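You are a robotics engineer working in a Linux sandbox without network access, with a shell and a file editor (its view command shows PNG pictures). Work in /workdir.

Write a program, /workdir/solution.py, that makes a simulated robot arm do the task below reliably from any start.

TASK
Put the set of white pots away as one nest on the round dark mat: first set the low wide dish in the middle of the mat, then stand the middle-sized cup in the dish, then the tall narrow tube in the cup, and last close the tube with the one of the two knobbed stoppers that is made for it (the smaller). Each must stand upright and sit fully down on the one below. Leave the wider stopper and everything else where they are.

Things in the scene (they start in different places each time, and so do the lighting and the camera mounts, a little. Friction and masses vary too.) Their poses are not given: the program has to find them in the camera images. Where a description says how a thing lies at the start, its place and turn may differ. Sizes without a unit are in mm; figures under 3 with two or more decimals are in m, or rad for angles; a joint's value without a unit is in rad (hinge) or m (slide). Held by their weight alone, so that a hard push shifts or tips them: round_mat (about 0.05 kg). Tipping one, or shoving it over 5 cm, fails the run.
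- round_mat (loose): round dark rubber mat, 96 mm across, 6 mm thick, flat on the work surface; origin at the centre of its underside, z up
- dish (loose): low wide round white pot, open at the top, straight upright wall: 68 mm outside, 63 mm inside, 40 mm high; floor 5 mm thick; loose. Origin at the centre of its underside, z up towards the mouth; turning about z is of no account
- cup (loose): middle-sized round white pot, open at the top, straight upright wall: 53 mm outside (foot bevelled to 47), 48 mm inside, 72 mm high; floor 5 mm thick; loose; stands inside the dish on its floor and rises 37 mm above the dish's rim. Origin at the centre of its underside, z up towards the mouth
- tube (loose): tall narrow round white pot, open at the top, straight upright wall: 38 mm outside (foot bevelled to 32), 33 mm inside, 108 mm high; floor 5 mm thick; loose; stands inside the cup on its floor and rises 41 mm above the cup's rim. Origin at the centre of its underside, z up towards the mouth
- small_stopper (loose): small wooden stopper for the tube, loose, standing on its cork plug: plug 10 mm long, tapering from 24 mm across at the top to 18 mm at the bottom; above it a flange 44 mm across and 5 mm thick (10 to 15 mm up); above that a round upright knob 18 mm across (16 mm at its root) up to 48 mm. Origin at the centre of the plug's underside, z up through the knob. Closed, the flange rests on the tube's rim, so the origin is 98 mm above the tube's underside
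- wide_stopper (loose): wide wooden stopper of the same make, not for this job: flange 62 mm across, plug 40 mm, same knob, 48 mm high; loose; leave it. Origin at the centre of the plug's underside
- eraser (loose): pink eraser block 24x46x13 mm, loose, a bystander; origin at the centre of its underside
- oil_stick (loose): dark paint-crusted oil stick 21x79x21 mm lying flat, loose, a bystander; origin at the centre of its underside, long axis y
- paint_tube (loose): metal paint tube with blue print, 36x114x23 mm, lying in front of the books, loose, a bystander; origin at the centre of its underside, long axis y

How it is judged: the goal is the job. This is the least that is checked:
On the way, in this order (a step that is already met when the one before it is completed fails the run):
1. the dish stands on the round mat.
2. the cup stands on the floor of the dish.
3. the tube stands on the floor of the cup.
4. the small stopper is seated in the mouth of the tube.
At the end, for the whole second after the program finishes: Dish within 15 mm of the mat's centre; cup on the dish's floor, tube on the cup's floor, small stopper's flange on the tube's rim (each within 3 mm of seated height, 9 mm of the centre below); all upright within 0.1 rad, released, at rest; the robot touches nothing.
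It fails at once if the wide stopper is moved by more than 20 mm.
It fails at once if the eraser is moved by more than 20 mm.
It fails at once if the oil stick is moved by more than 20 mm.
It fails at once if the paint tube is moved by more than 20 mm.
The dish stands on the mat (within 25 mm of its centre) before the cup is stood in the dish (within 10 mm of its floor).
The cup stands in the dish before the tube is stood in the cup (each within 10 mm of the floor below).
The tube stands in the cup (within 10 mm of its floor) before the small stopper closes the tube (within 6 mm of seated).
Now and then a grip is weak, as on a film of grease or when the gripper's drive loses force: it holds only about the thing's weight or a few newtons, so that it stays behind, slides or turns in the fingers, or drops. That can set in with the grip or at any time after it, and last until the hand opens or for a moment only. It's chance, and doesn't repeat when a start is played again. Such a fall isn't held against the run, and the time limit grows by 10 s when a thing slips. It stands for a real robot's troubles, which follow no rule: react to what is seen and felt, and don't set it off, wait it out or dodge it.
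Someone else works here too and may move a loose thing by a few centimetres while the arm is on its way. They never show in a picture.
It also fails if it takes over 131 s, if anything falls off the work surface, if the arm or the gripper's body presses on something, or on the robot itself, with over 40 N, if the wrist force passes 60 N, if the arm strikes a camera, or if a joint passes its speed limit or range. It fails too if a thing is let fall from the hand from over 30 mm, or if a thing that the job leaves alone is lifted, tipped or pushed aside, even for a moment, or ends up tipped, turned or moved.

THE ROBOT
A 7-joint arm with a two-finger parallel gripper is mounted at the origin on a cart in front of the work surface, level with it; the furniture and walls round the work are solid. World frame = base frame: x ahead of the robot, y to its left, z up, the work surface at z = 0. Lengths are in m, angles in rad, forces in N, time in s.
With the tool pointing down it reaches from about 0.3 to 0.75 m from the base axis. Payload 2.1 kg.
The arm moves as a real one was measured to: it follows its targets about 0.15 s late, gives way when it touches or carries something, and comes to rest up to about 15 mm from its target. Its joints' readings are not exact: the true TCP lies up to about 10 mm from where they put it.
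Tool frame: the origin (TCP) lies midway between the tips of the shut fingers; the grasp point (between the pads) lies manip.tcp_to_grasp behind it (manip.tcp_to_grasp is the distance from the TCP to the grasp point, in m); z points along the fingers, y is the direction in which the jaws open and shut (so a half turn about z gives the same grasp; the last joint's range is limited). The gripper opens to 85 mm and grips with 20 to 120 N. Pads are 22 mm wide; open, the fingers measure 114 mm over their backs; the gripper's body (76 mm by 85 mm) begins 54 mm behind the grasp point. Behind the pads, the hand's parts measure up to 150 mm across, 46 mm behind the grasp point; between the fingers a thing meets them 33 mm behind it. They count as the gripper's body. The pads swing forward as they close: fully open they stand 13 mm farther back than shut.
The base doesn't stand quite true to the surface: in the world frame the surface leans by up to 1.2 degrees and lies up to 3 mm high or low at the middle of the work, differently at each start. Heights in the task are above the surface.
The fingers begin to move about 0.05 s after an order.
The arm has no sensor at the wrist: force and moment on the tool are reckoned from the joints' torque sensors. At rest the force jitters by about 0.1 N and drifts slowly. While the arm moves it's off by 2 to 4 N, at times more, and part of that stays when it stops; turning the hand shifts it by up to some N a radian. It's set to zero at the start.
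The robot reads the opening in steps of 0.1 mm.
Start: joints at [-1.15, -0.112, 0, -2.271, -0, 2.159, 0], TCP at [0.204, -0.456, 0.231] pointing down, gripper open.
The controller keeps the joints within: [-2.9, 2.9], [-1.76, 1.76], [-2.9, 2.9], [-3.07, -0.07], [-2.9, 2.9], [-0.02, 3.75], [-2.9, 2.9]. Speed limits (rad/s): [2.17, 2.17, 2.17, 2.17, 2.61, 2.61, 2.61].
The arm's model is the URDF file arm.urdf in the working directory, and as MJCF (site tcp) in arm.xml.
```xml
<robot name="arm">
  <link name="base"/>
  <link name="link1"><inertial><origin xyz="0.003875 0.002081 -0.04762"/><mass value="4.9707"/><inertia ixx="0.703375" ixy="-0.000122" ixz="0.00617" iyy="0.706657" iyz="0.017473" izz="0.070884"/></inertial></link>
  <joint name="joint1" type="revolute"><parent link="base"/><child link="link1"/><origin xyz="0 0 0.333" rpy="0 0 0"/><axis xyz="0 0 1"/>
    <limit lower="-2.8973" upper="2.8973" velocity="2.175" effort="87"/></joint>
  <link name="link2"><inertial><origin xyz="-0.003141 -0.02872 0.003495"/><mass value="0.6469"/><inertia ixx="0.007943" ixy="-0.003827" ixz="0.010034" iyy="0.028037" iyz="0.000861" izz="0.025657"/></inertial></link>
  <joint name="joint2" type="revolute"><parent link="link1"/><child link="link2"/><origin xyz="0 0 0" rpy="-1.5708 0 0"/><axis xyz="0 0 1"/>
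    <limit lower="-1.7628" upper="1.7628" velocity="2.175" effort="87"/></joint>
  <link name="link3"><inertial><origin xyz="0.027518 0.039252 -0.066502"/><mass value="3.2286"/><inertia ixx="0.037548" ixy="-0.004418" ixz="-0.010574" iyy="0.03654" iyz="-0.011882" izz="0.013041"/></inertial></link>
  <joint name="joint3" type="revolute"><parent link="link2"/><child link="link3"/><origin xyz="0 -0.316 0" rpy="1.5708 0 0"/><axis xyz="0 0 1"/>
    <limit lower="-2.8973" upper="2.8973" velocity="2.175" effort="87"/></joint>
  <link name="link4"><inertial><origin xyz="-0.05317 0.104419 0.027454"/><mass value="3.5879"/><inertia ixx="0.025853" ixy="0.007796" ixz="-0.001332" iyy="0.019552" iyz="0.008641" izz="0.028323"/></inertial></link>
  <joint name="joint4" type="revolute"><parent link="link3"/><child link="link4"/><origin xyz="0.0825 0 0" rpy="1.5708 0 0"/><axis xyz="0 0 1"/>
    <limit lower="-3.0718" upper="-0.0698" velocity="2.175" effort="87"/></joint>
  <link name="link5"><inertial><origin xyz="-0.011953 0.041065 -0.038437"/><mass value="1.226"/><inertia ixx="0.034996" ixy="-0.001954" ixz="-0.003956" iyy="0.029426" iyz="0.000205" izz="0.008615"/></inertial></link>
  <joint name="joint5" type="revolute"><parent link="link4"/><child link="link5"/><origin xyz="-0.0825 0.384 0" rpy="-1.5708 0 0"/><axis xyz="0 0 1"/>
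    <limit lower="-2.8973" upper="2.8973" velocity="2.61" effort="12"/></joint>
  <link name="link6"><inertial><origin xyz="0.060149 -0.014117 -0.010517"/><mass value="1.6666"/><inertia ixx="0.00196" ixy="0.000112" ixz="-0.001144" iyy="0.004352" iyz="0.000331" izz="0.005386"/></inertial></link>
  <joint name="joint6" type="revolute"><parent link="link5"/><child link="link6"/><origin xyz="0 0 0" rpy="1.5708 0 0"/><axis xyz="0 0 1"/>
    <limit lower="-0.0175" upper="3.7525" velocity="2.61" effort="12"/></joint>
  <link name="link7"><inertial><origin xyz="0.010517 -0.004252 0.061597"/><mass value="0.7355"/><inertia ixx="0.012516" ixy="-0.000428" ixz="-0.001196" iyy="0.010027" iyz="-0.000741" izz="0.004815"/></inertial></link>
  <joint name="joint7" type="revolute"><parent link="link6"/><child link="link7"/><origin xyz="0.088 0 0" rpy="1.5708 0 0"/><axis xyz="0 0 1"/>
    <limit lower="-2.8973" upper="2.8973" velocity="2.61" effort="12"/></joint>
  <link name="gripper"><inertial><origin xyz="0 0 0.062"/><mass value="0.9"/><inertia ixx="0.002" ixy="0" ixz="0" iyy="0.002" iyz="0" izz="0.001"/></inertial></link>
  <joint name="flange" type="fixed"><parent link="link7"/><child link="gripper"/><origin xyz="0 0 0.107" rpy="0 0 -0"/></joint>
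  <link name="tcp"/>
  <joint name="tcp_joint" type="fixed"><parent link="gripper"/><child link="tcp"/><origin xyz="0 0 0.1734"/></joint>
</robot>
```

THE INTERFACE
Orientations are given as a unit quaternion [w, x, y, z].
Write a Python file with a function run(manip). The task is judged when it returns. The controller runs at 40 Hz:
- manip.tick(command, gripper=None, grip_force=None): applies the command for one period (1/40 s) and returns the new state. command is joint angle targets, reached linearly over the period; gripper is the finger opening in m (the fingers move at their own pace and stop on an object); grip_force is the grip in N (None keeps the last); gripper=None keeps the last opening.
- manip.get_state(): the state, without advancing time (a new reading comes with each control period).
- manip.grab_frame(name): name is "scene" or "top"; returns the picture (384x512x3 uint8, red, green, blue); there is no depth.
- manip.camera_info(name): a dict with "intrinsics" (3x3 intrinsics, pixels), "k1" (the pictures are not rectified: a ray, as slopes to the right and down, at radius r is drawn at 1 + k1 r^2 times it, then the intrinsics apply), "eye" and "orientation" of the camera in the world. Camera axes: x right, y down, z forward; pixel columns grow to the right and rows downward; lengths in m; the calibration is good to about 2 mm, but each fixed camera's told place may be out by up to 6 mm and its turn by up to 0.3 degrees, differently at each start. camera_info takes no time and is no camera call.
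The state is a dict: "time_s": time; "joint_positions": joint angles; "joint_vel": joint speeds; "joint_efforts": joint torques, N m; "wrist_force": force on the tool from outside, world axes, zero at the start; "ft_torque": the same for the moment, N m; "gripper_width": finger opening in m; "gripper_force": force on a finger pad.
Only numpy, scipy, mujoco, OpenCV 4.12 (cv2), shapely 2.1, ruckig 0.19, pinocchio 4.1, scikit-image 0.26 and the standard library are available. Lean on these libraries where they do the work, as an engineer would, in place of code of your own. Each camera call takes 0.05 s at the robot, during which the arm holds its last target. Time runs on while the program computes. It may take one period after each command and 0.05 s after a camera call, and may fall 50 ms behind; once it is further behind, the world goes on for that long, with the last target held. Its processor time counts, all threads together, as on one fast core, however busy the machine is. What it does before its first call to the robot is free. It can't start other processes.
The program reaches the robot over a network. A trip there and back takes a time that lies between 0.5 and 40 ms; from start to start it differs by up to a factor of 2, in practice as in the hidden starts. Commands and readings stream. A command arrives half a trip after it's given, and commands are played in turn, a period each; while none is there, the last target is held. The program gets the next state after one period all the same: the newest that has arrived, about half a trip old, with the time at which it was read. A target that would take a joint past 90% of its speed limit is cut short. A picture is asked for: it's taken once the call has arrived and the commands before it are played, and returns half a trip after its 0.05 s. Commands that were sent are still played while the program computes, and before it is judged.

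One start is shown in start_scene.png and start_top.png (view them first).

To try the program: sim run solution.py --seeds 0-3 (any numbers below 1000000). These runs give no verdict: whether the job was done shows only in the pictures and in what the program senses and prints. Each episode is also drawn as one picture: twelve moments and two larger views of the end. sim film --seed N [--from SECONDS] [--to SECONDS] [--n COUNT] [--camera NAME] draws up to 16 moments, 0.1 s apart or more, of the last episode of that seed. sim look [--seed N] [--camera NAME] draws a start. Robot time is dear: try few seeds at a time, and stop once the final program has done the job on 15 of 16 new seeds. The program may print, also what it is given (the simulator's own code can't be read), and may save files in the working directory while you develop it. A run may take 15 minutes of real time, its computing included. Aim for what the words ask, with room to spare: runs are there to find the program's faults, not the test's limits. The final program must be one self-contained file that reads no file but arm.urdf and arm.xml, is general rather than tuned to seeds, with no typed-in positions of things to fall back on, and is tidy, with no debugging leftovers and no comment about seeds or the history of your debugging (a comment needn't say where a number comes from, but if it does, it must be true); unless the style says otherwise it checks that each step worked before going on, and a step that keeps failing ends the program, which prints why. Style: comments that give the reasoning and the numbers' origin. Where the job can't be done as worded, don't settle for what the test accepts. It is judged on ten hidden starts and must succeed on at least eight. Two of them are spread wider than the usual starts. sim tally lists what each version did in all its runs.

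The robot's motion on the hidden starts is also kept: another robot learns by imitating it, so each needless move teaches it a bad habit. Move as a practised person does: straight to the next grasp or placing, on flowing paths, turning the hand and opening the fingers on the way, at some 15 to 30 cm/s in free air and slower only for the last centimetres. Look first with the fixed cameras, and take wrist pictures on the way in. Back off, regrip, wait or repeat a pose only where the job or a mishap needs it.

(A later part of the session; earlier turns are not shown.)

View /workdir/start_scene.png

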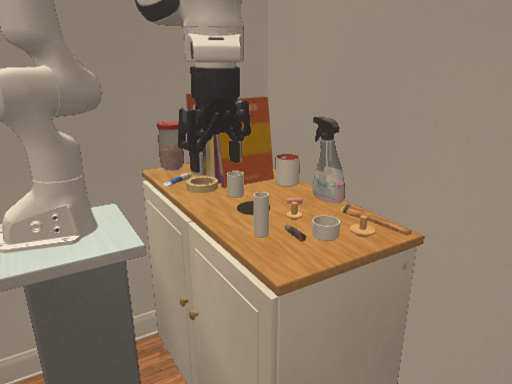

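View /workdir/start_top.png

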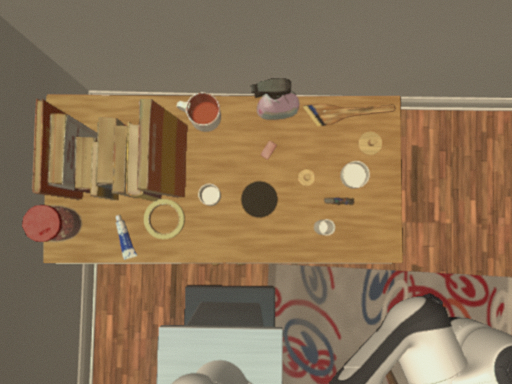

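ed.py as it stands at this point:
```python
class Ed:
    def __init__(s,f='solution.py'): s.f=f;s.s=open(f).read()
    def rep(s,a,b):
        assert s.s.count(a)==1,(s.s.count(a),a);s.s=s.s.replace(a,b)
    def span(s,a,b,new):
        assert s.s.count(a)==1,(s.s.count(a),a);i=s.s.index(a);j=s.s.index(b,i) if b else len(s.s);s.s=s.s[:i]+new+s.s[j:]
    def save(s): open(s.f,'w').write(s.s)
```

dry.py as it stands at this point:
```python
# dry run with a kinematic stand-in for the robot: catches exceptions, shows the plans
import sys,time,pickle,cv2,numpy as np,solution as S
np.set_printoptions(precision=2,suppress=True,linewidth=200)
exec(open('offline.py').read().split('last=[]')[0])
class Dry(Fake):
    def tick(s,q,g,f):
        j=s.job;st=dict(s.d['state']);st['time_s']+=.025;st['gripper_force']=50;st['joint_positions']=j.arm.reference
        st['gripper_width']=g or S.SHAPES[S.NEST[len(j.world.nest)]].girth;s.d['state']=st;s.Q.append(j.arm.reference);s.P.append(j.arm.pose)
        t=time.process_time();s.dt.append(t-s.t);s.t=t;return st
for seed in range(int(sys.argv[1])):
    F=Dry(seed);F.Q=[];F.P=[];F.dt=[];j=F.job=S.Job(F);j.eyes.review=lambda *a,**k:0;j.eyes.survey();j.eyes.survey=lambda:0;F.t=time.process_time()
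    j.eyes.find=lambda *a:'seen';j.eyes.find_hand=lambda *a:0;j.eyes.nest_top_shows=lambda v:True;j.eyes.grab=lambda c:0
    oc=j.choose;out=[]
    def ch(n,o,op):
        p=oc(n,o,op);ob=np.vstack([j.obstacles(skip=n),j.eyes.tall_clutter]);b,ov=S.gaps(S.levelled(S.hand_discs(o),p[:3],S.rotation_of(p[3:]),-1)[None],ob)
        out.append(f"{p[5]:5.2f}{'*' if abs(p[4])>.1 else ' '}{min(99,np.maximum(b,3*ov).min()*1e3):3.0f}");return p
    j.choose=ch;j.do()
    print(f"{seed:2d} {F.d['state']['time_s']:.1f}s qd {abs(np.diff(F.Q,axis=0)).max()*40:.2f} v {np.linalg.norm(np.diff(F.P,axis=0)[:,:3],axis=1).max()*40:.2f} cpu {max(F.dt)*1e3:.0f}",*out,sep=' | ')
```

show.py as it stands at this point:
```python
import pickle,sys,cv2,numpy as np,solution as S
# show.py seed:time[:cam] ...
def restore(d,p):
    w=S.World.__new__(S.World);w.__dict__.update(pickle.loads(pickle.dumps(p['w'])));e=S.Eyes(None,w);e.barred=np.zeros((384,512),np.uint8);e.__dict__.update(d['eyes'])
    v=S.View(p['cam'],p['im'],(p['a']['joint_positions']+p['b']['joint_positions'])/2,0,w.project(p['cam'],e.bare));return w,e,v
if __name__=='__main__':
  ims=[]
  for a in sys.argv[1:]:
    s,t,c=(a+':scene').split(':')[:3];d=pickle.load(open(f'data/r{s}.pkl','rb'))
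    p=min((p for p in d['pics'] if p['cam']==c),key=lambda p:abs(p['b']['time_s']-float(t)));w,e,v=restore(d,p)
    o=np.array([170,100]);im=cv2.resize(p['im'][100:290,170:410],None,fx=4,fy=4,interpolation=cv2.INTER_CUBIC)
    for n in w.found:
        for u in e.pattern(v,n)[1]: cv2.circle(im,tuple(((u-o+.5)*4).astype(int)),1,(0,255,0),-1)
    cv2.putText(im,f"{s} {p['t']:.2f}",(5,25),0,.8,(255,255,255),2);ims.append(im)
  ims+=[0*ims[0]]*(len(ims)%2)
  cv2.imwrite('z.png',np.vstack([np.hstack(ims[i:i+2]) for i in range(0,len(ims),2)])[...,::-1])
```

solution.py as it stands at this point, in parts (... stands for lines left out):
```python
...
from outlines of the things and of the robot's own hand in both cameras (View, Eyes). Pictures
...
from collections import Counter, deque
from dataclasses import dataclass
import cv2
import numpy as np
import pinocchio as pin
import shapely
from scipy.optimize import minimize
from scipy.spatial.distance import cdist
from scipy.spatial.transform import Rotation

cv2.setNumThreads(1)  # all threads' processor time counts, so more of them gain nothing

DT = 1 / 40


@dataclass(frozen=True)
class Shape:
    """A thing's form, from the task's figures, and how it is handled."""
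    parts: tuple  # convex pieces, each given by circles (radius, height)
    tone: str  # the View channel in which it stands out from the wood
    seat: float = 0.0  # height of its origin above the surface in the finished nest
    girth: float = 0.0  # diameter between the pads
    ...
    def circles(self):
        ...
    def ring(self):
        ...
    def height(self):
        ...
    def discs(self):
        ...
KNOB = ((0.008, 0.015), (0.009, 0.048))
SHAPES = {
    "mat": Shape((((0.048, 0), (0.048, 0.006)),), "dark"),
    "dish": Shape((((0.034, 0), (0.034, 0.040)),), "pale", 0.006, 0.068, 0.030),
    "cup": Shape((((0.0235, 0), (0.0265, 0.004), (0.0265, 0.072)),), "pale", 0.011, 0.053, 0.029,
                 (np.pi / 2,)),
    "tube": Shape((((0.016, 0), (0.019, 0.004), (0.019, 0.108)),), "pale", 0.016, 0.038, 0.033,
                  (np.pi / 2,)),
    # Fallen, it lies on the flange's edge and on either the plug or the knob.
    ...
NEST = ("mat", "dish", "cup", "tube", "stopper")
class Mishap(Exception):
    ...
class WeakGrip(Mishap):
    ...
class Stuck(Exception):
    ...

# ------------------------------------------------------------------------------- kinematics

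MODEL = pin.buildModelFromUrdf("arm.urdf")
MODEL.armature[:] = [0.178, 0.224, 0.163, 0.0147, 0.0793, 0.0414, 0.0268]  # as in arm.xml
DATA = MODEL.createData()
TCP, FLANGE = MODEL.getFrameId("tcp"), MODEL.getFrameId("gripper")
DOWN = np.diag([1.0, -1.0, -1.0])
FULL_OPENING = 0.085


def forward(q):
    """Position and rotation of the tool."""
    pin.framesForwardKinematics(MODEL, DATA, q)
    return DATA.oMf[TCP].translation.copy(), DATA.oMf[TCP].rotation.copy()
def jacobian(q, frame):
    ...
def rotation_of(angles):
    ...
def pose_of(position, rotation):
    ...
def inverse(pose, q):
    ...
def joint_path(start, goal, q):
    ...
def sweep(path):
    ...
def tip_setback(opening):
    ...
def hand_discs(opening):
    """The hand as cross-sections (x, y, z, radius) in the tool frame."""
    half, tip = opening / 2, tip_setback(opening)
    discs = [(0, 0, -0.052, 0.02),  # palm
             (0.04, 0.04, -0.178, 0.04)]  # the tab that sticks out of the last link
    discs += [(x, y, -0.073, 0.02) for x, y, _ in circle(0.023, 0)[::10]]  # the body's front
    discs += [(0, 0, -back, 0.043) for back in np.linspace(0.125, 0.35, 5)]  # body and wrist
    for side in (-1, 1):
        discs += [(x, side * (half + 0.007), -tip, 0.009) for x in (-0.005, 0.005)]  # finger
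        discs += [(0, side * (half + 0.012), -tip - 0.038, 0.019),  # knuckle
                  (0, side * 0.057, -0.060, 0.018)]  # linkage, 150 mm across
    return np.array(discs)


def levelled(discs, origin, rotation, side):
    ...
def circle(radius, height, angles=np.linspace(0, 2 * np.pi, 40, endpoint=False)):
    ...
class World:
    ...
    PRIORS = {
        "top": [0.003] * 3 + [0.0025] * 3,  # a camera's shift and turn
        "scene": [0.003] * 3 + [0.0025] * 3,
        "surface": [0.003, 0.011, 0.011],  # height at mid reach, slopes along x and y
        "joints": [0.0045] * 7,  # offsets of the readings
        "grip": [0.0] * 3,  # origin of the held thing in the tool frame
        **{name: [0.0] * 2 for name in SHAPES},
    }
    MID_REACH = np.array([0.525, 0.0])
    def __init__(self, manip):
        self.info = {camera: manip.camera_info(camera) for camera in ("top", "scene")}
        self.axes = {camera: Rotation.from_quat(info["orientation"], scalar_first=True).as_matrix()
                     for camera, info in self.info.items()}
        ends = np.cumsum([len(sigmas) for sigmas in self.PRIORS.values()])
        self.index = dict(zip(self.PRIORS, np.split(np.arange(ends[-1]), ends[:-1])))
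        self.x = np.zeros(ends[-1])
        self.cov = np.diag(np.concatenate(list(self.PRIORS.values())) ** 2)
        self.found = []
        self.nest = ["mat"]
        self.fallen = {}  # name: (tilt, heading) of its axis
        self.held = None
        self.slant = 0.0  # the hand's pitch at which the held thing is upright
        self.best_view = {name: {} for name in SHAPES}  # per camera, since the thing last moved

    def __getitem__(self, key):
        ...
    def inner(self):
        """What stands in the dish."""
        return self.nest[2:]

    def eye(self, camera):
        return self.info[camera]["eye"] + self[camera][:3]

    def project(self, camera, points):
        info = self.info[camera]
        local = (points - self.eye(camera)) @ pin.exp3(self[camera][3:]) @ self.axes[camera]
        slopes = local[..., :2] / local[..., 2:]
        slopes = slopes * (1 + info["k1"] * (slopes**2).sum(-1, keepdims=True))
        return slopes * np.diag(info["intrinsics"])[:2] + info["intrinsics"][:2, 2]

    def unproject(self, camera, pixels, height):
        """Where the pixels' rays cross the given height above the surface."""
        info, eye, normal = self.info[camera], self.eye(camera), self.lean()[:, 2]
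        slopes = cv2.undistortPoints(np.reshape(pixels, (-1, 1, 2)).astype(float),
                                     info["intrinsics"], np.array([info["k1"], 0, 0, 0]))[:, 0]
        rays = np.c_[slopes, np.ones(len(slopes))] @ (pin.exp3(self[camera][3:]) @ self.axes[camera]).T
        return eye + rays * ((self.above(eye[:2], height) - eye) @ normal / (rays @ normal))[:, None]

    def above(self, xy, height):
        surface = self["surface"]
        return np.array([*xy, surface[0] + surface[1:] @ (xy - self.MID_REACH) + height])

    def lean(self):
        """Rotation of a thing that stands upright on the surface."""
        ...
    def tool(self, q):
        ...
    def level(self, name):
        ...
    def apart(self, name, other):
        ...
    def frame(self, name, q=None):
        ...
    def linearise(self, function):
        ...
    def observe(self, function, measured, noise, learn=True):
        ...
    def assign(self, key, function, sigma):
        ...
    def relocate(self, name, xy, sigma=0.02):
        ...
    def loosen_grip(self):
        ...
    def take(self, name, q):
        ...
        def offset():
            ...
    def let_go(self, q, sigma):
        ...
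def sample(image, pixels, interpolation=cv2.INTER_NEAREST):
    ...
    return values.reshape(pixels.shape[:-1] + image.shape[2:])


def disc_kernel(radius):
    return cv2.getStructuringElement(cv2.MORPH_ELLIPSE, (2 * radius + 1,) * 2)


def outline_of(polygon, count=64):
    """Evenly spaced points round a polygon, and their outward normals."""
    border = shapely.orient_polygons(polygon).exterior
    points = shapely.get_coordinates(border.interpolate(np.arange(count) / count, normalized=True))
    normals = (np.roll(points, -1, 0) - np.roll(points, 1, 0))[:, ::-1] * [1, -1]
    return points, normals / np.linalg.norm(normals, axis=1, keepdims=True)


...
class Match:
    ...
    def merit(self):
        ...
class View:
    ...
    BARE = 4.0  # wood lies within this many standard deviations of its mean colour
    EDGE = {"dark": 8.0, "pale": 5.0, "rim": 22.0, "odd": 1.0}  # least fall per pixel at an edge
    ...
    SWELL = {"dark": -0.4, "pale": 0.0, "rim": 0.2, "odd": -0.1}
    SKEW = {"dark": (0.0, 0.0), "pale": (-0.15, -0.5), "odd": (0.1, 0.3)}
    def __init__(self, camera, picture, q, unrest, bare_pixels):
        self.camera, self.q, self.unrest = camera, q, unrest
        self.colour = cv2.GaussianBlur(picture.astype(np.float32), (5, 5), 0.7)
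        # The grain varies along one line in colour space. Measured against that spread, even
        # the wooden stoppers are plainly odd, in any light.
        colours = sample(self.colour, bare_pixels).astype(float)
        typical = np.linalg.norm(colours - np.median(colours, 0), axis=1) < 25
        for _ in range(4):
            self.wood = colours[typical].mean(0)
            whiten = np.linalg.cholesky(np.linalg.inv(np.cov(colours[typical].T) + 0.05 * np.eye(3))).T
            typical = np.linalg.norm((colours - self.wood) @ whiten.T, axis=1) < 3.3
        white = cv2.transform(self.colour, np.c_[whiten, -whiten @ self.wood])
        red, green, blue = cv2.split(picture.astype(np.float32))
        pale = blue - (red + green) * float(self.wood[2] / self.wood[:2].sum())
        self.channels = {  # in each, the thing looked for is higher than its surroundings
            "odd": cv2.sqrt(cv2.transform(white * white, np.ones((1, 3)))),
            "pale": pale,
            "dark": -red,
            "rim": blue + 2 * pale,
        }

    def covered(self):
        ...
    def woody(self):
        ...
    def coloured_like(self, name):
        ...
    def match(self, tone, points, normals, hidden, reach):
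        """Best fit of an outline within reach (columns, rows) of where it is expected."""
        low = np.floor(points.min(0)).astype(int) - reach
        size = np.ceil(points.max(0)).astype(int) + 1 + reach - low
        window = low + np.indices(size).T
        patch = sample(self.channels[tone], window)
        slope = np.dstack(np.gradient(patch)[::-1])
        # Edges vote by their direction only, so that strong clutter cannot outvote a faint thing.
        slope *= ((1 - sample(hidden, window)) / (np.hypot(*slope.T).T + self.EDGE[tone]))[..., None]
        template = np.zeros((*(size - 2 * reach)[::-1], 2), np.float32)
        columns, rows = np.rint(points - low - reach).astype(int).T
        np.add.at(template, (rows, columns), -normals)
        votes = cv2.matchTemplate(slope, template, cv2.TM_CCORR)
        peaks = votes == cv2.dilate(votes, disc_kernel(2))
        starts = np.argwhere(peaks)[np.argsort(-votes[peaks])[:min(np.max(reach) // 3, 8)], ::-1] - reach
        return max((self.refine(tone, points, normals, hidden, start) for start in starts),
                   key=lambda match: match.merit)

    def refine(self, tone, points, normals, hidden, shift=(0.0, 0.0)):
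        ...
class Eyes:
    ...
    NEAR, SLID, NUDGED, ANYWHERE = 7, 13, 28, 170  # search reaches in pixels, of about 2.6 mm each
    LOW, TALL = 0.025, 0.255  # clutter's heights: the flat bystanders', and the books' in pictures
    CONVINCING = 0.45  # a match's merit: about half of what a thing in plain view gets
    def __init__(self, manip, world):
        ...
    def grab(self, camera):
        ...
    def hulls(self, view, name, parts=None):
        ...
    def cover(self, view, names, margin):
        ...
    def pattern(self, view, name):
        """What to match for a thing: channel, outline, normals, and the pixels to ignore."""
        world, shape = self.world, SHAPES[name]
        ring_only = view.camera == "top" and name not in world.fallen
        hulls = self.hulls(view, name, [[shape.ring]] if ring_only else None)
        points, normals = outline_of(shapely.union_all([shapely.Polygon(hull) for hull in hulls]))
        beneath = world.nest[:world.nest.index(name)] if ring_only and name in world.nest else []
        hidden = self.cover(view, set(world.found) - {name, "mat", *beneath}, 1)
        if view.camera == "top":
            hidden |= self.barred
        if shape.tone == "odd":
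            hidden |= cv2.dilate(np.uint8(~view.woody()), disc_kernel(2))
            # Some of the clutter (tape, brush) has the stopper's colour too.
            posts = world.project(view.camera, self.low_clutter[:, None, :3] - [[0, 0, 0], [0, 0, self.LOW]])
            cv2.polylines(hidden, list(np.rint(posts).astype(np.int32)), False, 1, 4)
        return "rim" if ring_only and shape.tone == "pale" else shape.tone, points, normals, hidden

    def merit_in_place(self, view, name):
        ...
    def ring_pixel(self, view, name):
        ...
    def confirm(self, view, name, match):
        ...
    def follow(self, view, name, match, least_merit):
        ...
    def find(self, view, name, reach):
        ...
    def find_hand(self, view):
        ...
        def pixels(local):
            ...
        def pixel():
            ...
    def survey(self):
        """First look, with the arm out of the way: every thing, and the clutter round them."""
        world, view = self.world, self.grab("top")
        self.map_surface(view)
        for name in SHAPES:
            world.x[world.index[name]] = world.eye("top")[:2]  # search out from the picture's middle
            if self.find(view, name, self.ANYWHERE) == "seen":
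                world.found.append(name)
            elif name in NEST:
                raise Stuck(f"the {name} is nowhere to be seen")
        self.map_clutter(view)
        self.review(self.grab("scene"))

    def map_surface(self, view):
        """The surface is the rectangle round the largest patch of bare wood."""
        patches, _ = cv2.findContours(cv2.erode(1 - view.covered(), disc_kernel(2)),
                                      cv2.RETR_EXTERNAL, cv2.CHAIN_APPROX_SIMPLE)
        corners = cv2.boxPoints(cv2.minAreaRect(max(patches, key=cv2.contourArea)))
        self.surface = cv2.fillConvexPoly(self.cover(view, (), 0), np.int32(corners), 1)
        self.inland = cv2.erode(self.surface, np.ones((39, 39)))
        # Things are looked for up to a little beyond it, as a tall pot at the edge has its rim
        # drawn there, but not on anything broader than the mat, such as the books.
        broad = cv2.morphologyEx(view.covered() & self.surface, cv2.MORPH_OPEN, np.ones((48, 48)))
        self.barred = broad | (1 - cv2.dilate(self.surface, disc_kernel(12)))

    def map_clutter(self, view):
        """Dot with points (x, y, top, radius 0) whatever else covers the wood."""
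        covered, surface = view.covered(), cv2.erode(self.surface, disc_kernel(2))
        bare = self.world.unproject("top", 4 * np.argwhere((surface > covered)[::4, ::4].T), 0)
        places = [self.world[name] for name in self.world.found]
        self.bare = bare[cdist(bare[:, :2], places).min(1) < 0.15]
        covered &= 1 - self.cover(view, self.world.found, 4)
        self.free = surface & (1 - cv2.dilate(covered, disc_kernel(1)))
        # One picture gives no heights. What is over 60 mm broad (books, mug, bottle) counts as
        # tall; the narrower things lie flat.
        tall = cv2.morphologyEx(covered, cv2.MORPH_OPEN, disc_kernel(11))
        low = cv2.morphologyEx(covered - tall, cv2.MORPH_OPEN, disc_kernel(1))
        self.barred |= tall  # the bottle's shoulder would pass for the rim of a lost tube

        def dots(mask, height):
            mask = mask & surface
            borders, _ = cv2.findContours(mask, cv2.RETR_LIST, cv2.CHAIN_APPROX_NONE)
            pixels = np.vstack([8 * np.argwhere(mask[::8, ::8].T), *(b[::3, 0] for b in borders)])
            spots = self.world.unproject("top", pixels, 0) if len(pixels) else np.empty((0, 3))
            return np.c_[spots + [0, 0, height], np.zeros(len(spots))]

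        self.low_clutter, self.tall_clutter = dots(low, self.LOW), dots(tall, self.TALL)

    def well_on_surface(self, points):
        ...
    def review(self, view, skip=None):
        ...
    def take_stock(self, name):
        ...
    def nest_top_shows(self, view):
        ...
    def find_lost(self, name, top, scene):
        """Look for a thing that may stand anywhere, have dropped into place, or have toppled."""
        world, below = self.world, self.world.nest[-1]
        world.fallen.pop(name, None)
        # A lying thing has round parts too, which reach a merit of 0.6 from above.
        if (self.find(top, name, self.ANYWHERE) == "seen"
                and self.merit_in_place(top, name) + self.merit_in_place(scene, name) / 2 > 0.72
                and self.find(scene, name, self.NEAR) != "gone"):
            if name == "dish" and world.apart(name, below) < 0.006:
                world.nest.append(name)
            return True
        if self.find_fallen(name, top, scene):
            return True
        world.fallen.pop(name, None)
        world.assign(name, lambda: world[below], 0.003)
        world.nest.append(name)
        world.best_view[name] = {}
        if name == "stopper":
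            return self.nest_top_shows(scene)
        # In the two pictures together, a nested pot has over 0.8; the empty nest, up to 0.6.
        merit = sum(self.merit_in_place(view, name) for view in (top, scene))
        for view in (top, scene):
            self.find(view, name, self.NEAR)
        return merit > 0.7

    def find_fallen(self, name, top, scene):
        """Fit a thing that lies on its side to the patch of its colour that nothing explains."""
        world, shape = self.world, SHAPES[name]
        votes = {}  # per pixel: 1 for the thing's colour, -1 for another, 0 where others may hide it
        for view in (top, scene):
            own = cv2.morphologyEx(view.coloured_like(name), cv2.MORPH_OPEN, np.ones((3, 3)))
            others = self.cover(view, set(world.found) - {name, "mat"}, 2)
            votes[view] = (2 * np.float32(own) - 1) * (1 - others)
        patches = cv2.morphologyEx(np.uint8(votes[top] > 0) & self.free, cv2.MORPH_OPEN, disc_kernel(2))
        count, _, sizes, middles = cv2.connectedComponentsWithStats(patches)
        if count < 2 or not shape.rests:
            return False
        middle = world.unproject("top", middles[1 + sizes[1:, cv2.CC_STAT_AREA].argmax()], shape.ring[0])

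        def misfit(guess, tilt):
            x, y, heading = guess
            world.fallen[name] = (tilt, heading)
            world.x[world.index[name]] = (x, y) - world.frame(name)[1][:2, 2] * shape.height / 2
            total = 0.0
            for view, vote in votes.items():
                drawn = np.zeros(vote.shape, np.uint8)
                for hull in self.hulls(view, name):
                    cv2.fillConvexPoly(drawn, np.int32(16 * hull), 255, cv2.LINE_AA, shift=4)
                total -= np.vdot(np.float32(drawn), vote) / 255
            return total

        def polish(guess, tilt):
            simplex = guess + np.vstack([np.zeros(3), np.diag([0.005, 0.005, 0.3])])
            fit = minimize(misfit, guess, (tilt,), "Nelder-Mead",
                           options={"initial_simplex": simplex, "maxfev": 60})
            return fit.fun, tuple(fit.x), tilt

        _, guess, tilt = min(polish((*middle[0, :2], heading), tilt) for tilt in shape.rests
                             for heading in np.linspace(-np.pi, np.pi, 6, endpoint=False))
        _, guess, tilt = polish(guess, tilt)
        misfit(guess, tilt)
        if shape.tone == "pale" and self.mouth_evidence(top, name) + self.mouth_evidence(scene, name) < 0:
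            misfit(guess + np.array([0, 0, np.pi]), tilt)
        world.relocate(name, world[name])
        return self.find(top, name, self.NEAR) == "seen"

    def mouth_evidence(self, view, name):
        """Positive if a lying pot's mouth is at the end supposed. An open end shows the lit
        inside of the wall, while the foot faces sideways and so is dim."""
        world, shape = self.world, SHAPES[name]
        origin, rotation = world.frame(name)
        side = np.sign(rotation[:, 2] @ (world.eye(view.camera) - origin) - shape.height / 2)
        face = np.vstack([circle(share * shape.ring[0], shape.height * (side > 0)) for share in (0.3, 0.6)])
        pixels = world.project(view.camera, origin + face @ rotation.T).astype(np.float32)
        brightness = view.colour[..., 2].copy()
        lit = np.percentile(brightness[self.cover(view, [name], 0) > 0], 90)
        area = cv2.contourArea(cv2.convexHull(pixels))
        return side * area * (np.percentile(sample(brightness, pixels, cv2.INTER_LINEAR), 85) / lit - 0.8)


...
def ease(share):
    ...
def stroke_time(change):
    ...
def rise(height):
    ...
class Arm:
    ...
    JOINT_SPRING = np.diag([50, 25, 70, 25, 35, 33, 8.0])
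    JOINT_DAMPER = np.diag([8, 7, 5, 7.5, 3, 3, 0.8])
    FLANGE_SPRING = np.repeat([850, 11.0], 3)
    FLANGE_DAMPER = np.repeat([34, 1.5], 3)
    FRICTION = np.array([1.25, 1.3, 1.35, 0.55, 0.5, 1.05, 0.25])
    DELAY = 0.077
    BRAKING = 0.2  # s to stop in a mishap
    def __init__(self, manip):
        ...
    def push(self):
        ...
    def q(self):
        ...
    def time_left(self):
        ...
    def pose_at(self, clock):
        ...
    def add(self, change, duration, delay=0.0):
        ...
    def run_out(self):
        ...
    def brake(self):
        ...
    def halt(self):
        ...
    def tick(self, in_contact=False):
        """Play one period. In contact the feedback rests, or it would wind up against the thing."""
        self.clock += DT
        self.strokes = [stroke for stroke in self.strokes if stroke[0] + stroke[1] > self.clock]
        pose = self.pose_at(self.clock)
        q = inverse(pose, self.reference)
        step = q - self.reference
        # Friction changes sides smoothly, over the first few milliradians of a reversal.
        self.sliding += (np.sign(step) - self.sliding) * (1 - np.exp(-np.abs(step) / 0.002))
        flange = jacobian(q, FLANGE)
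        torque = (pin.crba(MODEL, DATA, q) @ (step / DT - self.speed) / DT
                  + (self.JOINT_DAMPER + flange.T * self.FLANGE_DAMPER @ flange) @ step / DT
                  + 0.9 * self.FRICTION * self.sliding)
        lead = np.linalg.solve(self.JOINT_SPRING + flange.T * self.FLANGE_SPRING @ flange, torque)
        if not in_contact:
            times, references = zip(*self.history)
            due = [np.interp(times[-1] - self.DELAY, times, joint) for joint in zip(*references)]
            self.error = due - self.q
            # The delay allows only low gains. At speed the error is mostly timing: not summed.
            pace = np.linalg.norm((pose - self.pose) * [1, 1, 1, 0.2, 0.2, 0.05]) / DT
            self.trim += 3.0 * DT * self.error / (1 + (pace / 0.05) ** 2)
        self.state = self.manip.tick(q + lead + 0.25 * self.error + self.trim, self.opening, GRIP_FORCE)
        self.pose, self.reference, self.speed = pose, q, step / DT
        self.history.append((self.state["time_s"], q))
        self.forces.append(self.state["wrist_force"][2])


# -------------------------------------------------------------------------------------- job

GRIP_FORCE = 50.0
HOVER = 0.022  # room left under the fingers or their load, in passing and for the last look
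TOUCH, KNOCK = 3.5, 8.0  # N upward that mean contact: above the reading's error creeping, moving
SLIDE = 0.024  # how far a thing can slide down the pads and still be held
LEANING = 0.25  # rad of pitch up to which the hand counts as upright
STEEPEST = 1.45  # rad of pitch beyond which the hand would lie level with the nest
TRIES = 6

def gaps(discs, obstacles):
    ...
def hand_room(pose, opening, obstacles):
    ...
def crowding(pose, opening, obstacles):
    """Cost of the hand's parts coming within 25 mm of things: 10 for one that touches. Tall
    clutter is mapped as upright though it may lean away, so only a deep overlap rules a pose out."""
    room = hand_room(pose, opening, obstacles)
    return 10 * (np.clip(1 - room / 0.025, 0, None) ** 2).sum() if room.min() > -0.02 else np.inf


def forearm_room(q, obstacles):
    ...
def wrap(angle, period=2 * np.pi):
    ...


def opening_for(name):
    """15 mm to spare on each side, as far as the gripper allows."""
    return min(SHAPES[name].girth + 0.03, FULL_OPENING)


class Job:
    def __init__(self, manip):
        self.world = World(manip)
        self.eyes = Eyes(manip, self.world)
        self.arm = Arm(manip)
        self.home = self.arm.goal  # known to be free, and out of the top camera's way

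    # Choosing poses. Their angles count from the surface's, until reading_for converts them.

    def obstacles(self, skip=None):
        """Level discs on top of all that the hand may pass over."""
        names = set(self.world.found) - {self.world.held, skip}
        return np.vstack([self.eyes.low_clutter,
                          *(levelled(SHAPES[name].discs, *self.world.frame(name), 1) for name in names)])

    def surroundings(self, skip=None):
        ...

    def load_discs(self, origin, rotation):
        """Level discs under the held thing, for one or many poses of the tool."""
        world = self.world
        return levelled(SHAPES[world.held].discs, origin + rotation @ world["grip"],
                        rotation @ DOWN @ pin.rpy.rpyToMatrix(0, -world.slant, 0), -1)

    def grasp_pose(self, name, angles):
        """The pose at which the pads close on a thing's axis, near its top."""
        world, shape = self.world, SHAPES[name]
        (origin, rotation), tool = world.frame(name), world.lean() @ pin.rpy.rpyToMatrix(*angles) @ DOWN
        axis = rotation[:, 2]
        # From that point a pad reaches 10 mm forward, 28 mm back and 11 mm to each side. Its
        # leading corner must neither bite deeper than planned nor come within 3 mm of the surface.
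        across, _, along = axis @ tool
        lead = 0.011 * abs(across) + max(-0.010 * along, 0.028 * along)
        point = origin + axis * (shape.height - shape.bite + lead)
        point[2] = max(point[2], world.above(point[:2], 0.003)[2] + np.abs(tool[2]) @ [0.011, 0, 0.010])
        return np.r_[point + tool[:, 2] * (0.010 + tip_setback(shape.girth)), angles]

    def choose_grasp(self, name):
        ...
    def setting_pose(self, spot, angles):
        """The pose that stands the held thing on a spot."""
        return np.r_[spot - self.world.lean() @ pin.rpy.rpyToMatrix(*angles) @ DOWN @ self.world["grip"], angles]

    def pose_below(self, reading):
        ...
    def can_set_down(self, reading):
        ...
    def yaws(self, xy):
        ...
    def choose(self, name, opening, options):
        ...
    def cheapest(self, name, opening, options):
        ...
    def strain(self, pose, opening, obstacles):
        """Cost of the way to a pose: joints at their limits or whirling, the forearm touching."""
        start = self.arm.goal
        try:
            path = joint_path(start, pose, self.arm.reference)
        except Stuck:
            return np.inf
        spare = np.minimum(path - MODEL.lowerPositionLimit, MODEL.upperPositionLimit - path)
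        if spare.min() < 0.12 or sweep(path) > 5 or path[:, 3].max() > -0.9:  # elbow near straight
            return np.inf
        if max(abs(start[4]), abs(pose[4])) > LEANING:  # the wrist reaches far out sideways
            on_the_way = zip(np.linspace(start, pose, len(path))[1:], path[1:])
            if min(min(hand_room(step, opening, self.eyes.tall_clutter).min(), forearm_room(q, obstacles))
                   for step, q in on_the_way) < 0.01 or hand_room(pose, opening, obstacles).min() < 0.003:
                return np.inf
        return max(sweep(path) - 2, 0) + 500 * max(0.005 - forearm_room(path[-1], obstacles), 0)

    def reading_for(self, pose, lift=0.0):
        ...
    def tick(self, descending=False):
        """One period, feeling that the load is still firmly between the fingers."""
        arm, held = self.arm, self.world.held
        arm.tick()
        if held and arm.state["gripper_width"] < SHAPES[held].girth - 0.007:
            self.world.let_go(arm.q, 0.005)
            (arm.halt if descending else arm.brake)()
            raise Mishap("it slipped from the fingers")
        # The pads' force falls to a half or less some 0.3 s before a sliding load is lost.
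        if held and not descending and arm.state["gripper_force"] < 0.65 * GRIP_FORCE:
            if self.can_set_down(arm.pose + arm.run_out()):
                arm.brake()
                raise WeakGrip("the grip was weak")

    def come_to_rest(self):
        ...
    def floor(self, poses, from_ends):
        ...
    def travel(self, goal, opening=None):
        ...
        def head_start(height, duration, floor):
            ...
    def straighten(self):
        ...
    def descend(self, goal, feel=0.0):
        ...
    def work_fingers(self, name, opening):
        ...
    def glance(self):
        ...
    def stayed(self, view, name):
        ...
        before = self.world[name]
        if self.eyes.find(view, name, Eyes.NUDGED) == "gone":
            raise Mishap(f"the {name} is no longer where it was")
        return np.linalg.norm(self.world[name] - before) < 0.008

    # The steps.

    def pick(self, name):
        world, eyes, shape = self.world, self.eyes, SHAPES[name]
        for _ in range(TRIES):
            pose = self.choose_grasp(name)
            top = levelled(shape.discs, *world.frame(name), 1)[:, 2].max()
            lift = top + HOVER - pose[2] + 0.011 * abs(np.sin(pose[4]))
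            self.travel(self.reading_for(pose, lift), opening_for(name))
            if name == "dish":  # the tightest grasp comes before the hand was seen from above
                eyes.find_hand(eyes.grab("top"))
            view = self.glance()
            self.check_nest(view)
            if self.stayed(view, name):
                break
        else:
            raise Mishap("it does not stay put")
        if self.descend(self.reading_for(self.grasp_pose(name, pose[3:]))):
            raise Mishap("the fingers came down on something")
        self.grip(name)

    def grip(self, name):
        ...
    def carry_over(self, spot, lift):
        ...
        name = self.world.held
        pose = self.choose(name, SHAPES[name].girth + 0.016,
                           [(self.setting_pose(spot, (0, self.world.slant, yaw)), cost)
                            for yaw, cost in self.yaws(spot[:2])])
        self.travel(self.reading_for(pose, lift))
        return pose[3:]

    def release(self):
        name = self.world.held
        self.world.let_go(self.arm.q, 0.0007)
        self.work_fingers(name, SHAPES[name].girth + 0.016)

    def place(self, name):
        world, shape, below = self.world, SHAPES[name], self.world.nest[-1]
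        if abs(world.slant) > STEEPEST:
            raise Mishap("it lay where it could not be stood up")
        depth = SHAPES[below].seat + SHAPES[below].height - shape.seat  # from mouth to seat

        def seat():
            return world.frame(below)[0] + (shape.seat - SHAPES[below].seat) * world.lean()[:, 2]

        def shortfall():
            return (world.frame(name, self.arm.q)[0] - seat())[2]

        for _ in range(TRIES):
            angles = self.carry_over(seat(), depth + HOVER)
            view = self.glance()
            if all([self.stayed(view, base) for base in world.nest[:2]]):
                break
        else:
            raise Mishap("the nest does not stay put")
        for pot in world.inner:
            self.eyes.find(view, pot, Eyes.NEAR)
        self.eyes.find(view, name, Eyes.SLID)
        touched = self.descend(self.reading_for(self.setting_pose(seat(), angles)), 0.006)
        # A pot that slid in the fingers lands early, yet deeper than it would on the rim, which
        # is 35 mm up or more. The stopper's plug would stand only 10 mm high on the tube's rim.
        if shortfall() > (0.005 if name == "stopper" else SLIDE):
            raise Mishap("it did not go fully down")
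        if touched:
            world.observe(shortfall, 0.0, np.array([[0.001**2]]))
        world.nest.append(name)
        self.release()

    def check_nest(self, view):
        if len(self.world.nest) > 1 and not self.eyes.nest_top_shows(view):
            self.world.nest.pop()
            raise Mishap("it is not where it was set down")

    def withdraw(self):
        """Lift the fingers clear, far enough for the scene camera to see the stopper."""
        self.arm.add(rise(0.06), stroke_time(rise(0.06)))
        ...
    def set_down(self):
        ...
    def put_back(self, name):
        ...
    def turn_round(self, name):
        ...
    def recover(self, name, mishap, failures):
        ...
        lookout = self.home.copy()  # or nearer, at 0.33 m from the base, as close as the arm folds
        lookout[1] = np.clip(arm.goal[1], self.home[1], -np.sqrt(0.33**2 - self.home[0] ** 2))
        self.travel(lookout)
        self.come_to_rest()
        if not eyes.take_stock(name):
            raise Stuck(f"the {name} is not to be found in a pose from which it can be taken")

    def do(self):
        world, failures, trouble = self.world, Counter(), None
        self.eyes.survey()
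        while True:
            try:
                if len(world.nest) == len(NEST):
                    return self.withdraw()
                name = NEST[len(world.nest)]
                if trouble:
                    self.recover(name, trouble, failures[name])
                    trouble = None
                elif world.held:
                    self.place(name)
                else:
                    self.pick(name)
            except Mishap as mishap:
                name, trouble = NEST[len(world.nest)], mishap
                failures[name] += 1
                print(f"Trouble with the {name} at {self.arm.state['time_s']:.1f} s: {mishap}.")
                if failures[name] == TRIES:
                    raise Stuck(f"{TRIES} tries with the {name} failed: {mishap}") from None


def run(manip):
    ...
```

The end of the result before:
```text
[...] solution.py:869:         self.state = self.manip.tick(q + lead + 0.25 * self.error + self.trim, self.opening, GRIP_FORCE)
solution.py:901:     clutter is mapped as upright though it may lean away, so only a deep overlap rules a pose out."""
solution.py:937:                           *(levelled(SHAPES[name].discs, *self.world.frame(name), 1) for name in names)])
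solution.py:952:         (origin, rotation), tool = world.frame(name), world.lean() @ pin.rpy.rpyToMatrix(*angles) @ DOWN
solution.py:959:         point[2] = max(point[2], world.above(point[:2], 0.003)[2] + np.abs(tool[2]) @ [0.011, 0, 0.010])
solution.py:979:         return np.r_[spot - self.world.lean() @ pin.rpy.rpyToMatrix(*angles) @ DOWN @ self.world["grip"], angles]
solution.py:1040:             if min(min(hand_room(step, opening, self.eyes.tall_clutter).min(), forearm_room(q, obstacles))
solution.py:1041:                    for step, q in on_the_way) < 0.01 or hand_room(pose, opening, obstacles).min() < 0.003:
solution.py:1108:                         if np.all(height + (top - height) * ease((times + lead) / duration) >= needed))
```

```bash
cd /workdir && cp solution.py bak_pretidy.py && python - <<'E'
from ed import Ed
e=Ed()
e.span('''    def project(self, camera, points):''','''    def above(self, xy, height):''','''    def camera_axes(self, camera):
        return pin.exp3(self[camera][3:]) @ self.told_axes[camera]

    def project(self, camera, points):
        info = self.info[camera]
        local = (points - self.eye(camera)) @ self.camera_axes(camera)
        slopes = local[..., :2] / local[..., 2:]
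        slopes = slopes * (1 + info["k1"] * (slopes**2).sum(-1, keepdims=True))
        return slopes * np.diag(info["intrinsics"])[:2] + info["intrinsics"][:2, 2]

    def unproject(self, camera, pixels, height):
        """Where the pixels' rays cross the given height above the surface."""
        info, eye, normal = self.info[camera], self.eye(camera), self.lean()[:, 2]
        slopes = cv2.undistortPoints(np.reshape(pixels, (-1, 1, 2)).astype(float),
                                     info["intrinsics"], np.array([info["k1"], 0, 0, 0]))[:, 0]
        rays = np.c_[slopes, np.ones(len(slopes))] @ self.camera_axes(camera).T
        depths = (self.above(eye[:2], height) - eye) @ normal / (rays @ normal)
        return eye + rays * depths[:, None]

''')
e.rep('''        self.axes = {camera: Rotation.from_quat(info["orientation"], scalar_first=True).as_matrix()
                     for camera, info in self.info.items()}''','''        self.told_axes = {
            camera: Rotation.from_quat(info["orientation"], scalar_first=True).as_matrix()
            for camera, info in self.info.items()}''')
e.rep('''            whiten = np.linalg.cholesky(np.linalg.inv(np.cov(colours[typical].T) + 0.05 * np.eye(3))).T
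''','''            spread = np.cov(colours[typical].T) + 0.05 * np.eye(3)
            whiten = np.linalg.cholesky(np.linalg.inv(spread)).T
''')
e.rep('''        slope *= ((1 - sample(hidden, window)) / (np.hypot(*slope.T).T + self.EDGE[tone]))[..., None]
''','''        steepness = np.hypot(slope[..., 0], slope[..., 1])
        slope *= ((1 - sample(hidden, window)) / (steepness + self.EDGE[tone]))[..., None]
''')
e.rep('''        starts = np.argwhere(peaks)[np.argsort(-votes[peaks])[:min(np.max(reach) // 3, 8)], ::-1] - reach
''','''        highest = np.argsort(-votes[peaks])[:min(np.max(reach) // 3, 8)]
        starts = np.argwhere(peaks)[highest, ::-1] - reach
''')
e.rep('''            posts = world.project(view.camera, self.low_clutter[:, None, :3] - [[0, 0, 0], [0, 0, self.LOW]])
            cv2.polylines(hidden, list(np.rint(posts).astype(np.int32)), False, 1, 4)
''','''            posts = self.low_clutter[:, None, :3] - [[0, 0, 0], [0, 0, self.LOW]]
            posts = np.rint(world.project(view.camera, posts)).astype(np.int32)
            cv2.polylines(hidden, list(posts), False, 1, 4)
''')
e.rep('''world.eye("top")[:2]  # search out from the picture's middle''','''world.eye("top")[:2]  # search out from the middle''')
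e.rep('''        votes = {}  # per pixel: 1 for the thing's colour, -1 for another, 0 where others may hide it
''','''        votes = {}  # per pixel: 1 for the thing's colour, -1 for another, 0 where it may be hidden
''')
e.rep('''        patches = cv2.morphologyEx(np.uint8(votes[top] > 0) & self.free, cv2.MORPH_OPEN, disc_kernel(2))
''','''        patches = opened(np.uint8(votes[top] > 0) & self.free, disc_kernel(2))
''')
e.rep('cv2.morphologyEx(view.coloured_like(name), cv2.MORPH_OPEN, np.ones((3, 3)))','opened(view.coloured_like(name), np.ones((3, 3)))')
e.rep('cv2.morphologyEx(view.covered() & self.surface, cv2.MORPH_OPEN, np.ones((48, 48)))','opened(view.covered() & self.surface, np.ones((48, 48)))')
e.rep('cv2.morphologyEx(covered, cv2.MORPH_OPEN, disc_kernel(11))','opened(covered, disc_kernel(11))')
e.rep('cv2.morphologyEx(covered - tall, cv2.MORPH_OPEN, disc_kernel(1))','opened(covered - tall, disc_kernel(1))')
e.rep('''def outline_of(''','''def opened(mask, kernel):
    """The parts of a mask into which the kernel fits."""
    return cv2.morphologyEx(mask, cv2.MORPH_OPEN, kernel)


def outline_of(''')
e.rep('''        middle = world.unproject("top", middles[1 + sizes[1:, cv2.CC_STAT_AREA].argmax()], shape.ring[0])
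''','''        largest = 1 + sizes[1:, cv2.CC_STAT_AREA].argmax()
        middle = world.unproject("top", middles[largest], shape.ring[0])
''')
e.rep('''        misfit(guess, tilt)
        if shape.tone == "pale" and self.mouth_evidence(top, name) + self.mouth_evidence(scene, name) < 0:
            misfit(guess + np.array([0, 0, np.pi]), tilt)
''','''        lay(guess, tilt)
        if shape.tone == "pale" and sum(self.mouth_evidence(view, name) for view in votes) < 0:
            lay(guess + np.array([0, 0, np.pi]), tilt)
''')
e.rep('''        def misfit(guess, tilt):
            x, y, heading = guess
            world.fallen[name] = (tilt, heading)
            world.x[world.index[name]] = (x, y) - world.frame(name)[1][:2, 2] * shape.height / 2
''','''        def lay(guess, tilt):
            x, y, heading = guess  # of its middle
            world.fallen[name] = (tilt, heading)
            world.x[world.index[name]] = (x, y) - world.frame(name)[1][:2, 2] * shape.height / 2

        def misfit(guess, tilt):
            lay(guess, tilt)
''')
e.rep('''        face = np.vstack([circle(share * shape.ring[0], shape.height * (side > 0)) for share in (0.3, 0.6)])
''','''        face = np.vstack([circle(share * shape.ring[0], shape.height * (side > 0))
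                          for share in (0.3, 0.6)])  # of the end that is turned to the camera
''')
e.rep('''        area = cv2.contourArea(cv2.convexHull(pixels))
        return side * area * (np.percentile(sample(brightness, pixels, cv2.INTER_LINEAR), 85) / lit - 0.8)
''','''        end = np.percentile(sample(brightness, pixels, cv2.INTER_LINEAR), 85)
        return side * cv2.contourArea(cv2.convexHull(pixels)) * (end / lit - 0.8)
''')
e.rep('''        self.state = self.manip.tick(q + lead + 0.25 * self.error + self.trim, self.opening, GRIP_FORCE)
''','''        target = q + lead + 0.25 * self.error + self.trim
        self.state = self.manip.tick(target, self.opening, GRIP_FORCE)
''')
e.rep('''    """Cost of the hand's parts coming within 25 mm of things: 10 for one that touches. Tall
    clutter is mapped as upright though it may lean away, so only a deep overlap rules a pose out."""''','''    """Cost of the hand's parts coming within 25 mm of things: 10 for one that touches. Tall
    clutter is mapped as upright though it may lean away, so only a deep overlap bars a pose."""''')
e.rep('''        return np.vstack([self.eyes.low_clutter,
                          *(levelled(SHAPES[name].discs, *self.world.frame(name), 1) for name in names)])
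''','''        tops = [levelled(SHAPES[name].discs, *self.world.frame(name), 1) for name in names]
        return np.vstack([self.eyes.low_clutter, *tops])
''')
e.rep('''        (origin, rotation), tool = world.frame(name), world.lean() @ pin.rpy.rpyToMatrix(*angles) @ DOWN
        axis = rotation[:, 2]
''','''        origin, rotation = world.frame(name)
        axis, tool = rotation[:, 2], self.tool_axes(angles)
''')
e.rep('''        point[2] = max(point[2], world.above(point[:2], 0.003)[2] + np.abs(tool[2]) @ [0.011, 0, 0.010])
''','''        lowest = world.above(point[:2], 0.003 + np.abs(tool[2]) @ [0.011, 0, 0.010])
        point[2] = max(point[2], lowest[2])
''')
e.rep('''spot - self.world.lean() @ pin.rpy.rpyToMatrix(*angles) @ DOWN @ self.world["grip"]''','''spot - self.tool_axes(angles) @ self.world["grip"]''')
e.rep('''    def grasp_pose(self, name, angles):''','''    def tool_axes(self, angles):
        return self.world.lean() @ pin.rpy.rpyToMatrix(*angles) @ DOWN

    def grasp_pose(self, name, angles):''')
e.rep('''            if min(min(hand_room(step, opening, self.eyes.tall_clutter).min(), forearm_room(q, obstacles))
                   for step, q in on_the_way) < 0.01 or hand_room(pose, opening, obstacles).min() < 0.003:
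''','''            room = min(min(hand_room(step, opening, self.eyes.tall_clutter).min(),
                           forearm_room(q, obstacles)) for step, q in on_the_way)
            if room < 0.01 or hand_room(pose, opening, obstacles).min() < 0.003:
''')
# constants and their reasons
e.rep('''GRIP_FORCE = 50.0
''','')
e.rep('''DT = 1 / 40
''','''DT = 1 / 40
FULL_OPENING = 0.085
GRIP_FORCE = 50.0  # N: many times what these small things weigh, yet low in the gripper's range
''')
e.rep('''DOWN = np.diag([1.0, -1.0, -1.0])
FULL_OPENING = 0.085
''','''DOWN = np.diag([1.0, -1.0, -1.0])
''')
e.rep("TRIES = 6\n","TRIES = 6  # per thing: a try takes up to some 10 s of the 100 s that the plain job leaves over\n")
e.rep('''    """The hand as cross-sections (x, y, z, radius) in the tool frame."""''','''    """The hand as cross-sections (x, y, z, radius) in the tool frame: from the task's figures,
    and where it gives none, from pictures."""''')
e.rep('''        # In the two pictures together, a nested pot has over 0.8; the empty nest, up to 0.6.''','''        # In the two pictures together, a nested pot gets 0.75 or more, the nest without it 0.5.''')
e.rep('''class Job:
''','''class Job:
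    """Plans and carries out the picks and placings, and mends what goes wrong in them."""

''')
e.rep('''    def pick(self, name):
''','''    def pick(self, name):
        """Go over a thing, make sure that it is still there, come down and grip it."""
''')
e.rep('''    def place(self, name):
''','''    def place(self, name):
        """Carry the held thing over the nest, measure both, and lower it until it is seated."""
''')
e.rep('''    def release(self):
''','''    def release(self):
        """Open by only 8 mm a side, which is enough to lift the fingers off."""
''')
e.rep('''    def check_nest(self, view):
''','''    def check_nest(self, view):
        """A placing is checked in the picture that is taken anyway before the next grasp."""
''')
e.rep('''    def do(self):
''','''    def do(self):
        """Always take the step that the nest needs next, so that a mishap just sets it back."""
''')
e.rep('''        if held and arm.state["gripper_width"] < SHAPES[held].girth - 0.007:
''','''        if held and arm.state["gripper_width"] < SHAPES[held].girth - 0.007:  # twice their give
''')
e.save()
E
awk 'length>100{print FILENAME":"FNR": "$0}' solution.py; python -m pyflakes solution.py 2>&1 | head
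python - <<'E'
import ast,re
s=open('/workdir/solution.py').read()
for n in ast.walk(ast.parse(s)):
    if isinstance(n,ast.FunctionDef):
        if len(re.findall(r'\b'+n.name+r'\b',s))<2: print('unused fn',n.name)
        st={x.id for x in ast.walk(n) if isinstance(x,ast.Name) and isinstance(x.ctx,ast.Store)}|{a.arg for a in n.args.args}
        ld={x.id for x in ast.walk(n) if isinstance(x,ast.Name) and isinstance(x.ctx,ast.Load)}
        if st-ld-{'_','self'}:print(n.name,st-ld)
for w in set(re.findall(r'\b[A-Z][A-Z_]{2,}\b',s)):
    if len(re.findall(r'\b'+w+r'\b',s))<2 and 'cv2.'+w not in s and 'pin.'+w not in s:print('unused',w)
E
sed -i "s/e=S.Eyes(None,w)/w.__dict__.setdefault('told_axes',w.__dict__.get('axes'));w.__dict__.setdefault('fallen',{});e=S.Eyes(None,w)/" show.py
python t4.py f7 f9 f12 5 6 | sort | grep LOST; python stress2.py 8 10 11 40 f7 | tail -12; python dry.py 20 | tail -8
```

```text
solution.py:1136:                         if np.all(height + (top - height) * ease((times + lead) / duration) >= needed))
unused fn __getitem__
LOST 5 19.4 tube True False [] [0.97, 0.81] [ 9.5 21.2]
LOST 6 17.5 tube True False [] [0.95, 0.77] [-18.5 -15.7]
LOST f12 23.9 stopper True False ['stopper'] [] [ 50.5 -70.1]
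LOST f7 17.7 tube True False ['tube'] [0.55, -0.45] [-29.  -11.9]
LOST f7 24.1 tube True False ['tube'] [0.61, -0.34] [ 1.8 -0.8]
LOST f7 45.3 tube True False [] [0.95, 0.63] [-0.   0.1]
LOST f9 24.6 stopper True False ['stopper'] [] [24.7 35.8]
8 mat2 missed [  1.8 -29.4] 0.14/0.12 0.38/0.00 0.38/0.00 [0.3 0.1] 29
8 14.82 mat3 glimpsed [0. 0.]
8 mat3 missed [-1.3 21.5] 0.31/0.00 0.42/0.03 0.33/0.03 [0.6 0.6] 21
f7 tube missed [37.9 19.1] 0.06/0.00 0.59/0.00 0.56/0.00 [-0.5  2.4] 42
dish {'ok': 60} 0.9
mat1 {'ok': 60} 0.6
cup {'ok': 72} 1.1
mat2 {'ok': 59, 'missed': 1} 0.9
tube {'ok': 107, 'missed': 1} 2.5
mat3 {'ok': 71, 'missed': 1} 0.7
stopper {'ok': 48} 1.1
mat4 {'ok': 48} 0.8
12 23.3s qd 0.82 v 0.33 cpu 13 | -0.36  26 | -0.44  37 | -0.49  80 | -0.44  35 | -0.52  96 | -0.58  32 | -0.64  31 | -0.58  38
13 23.5s qd 0.98 v 0.33 cpu 14 | -0.88  40 | -0.78  46 | -0.77  80 | -0.78  35 | -0.74  39 | -0.65  32 | -1.26  23 | -0.78  39
14 22.5s qd 0.83 v 0.35 cpu 12 | -0.76  30 | -0.65  46 | -0.85  24 | -0.78  35 | -0.69  26 | -0.65  32 | -0.68  35 | -0.65  39
15 26.6s qd 0.81 v 0.33 cpu 14 | -0.97  24 | -0.98  38 | -0.31  21 | -0.45  35 | -0.64  26 | -0.72  32 | -0.72  22 | -0.72  39
16 22.2s qd 0.86 v 0.33 cpu 9 | -0.81  30 | -0.66  26 | -0.61  70 | -0.53  35 | -0.59  99 | -0.53  32 | -0.50  42 | -0.53  39
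17 25.2s qd 0.65 v 0.33 cpu 34 | -1.14  25 | -0.28  25 | -0.28  31 | -0.28  26 | -0.37  99 | -0.42  29 | -0.46  40 | -0.42  29
18 23.7s qd 1.50 v 0.34 cpu 15 | -0.80  28 | -0.02  22 | -1.37  26 | -0.93  35 | -0.79  99 | -0.80  32 | -0.70  43 | -0.67  39
19 22.9s qd 0.78 v 0.33 cpu 10 | -0.81  38 | -0.62  30 | -0.64  27 | -0.62  30 | -0.54  36 | -0.62  32 | -0.55  26 | -0.62  39
```

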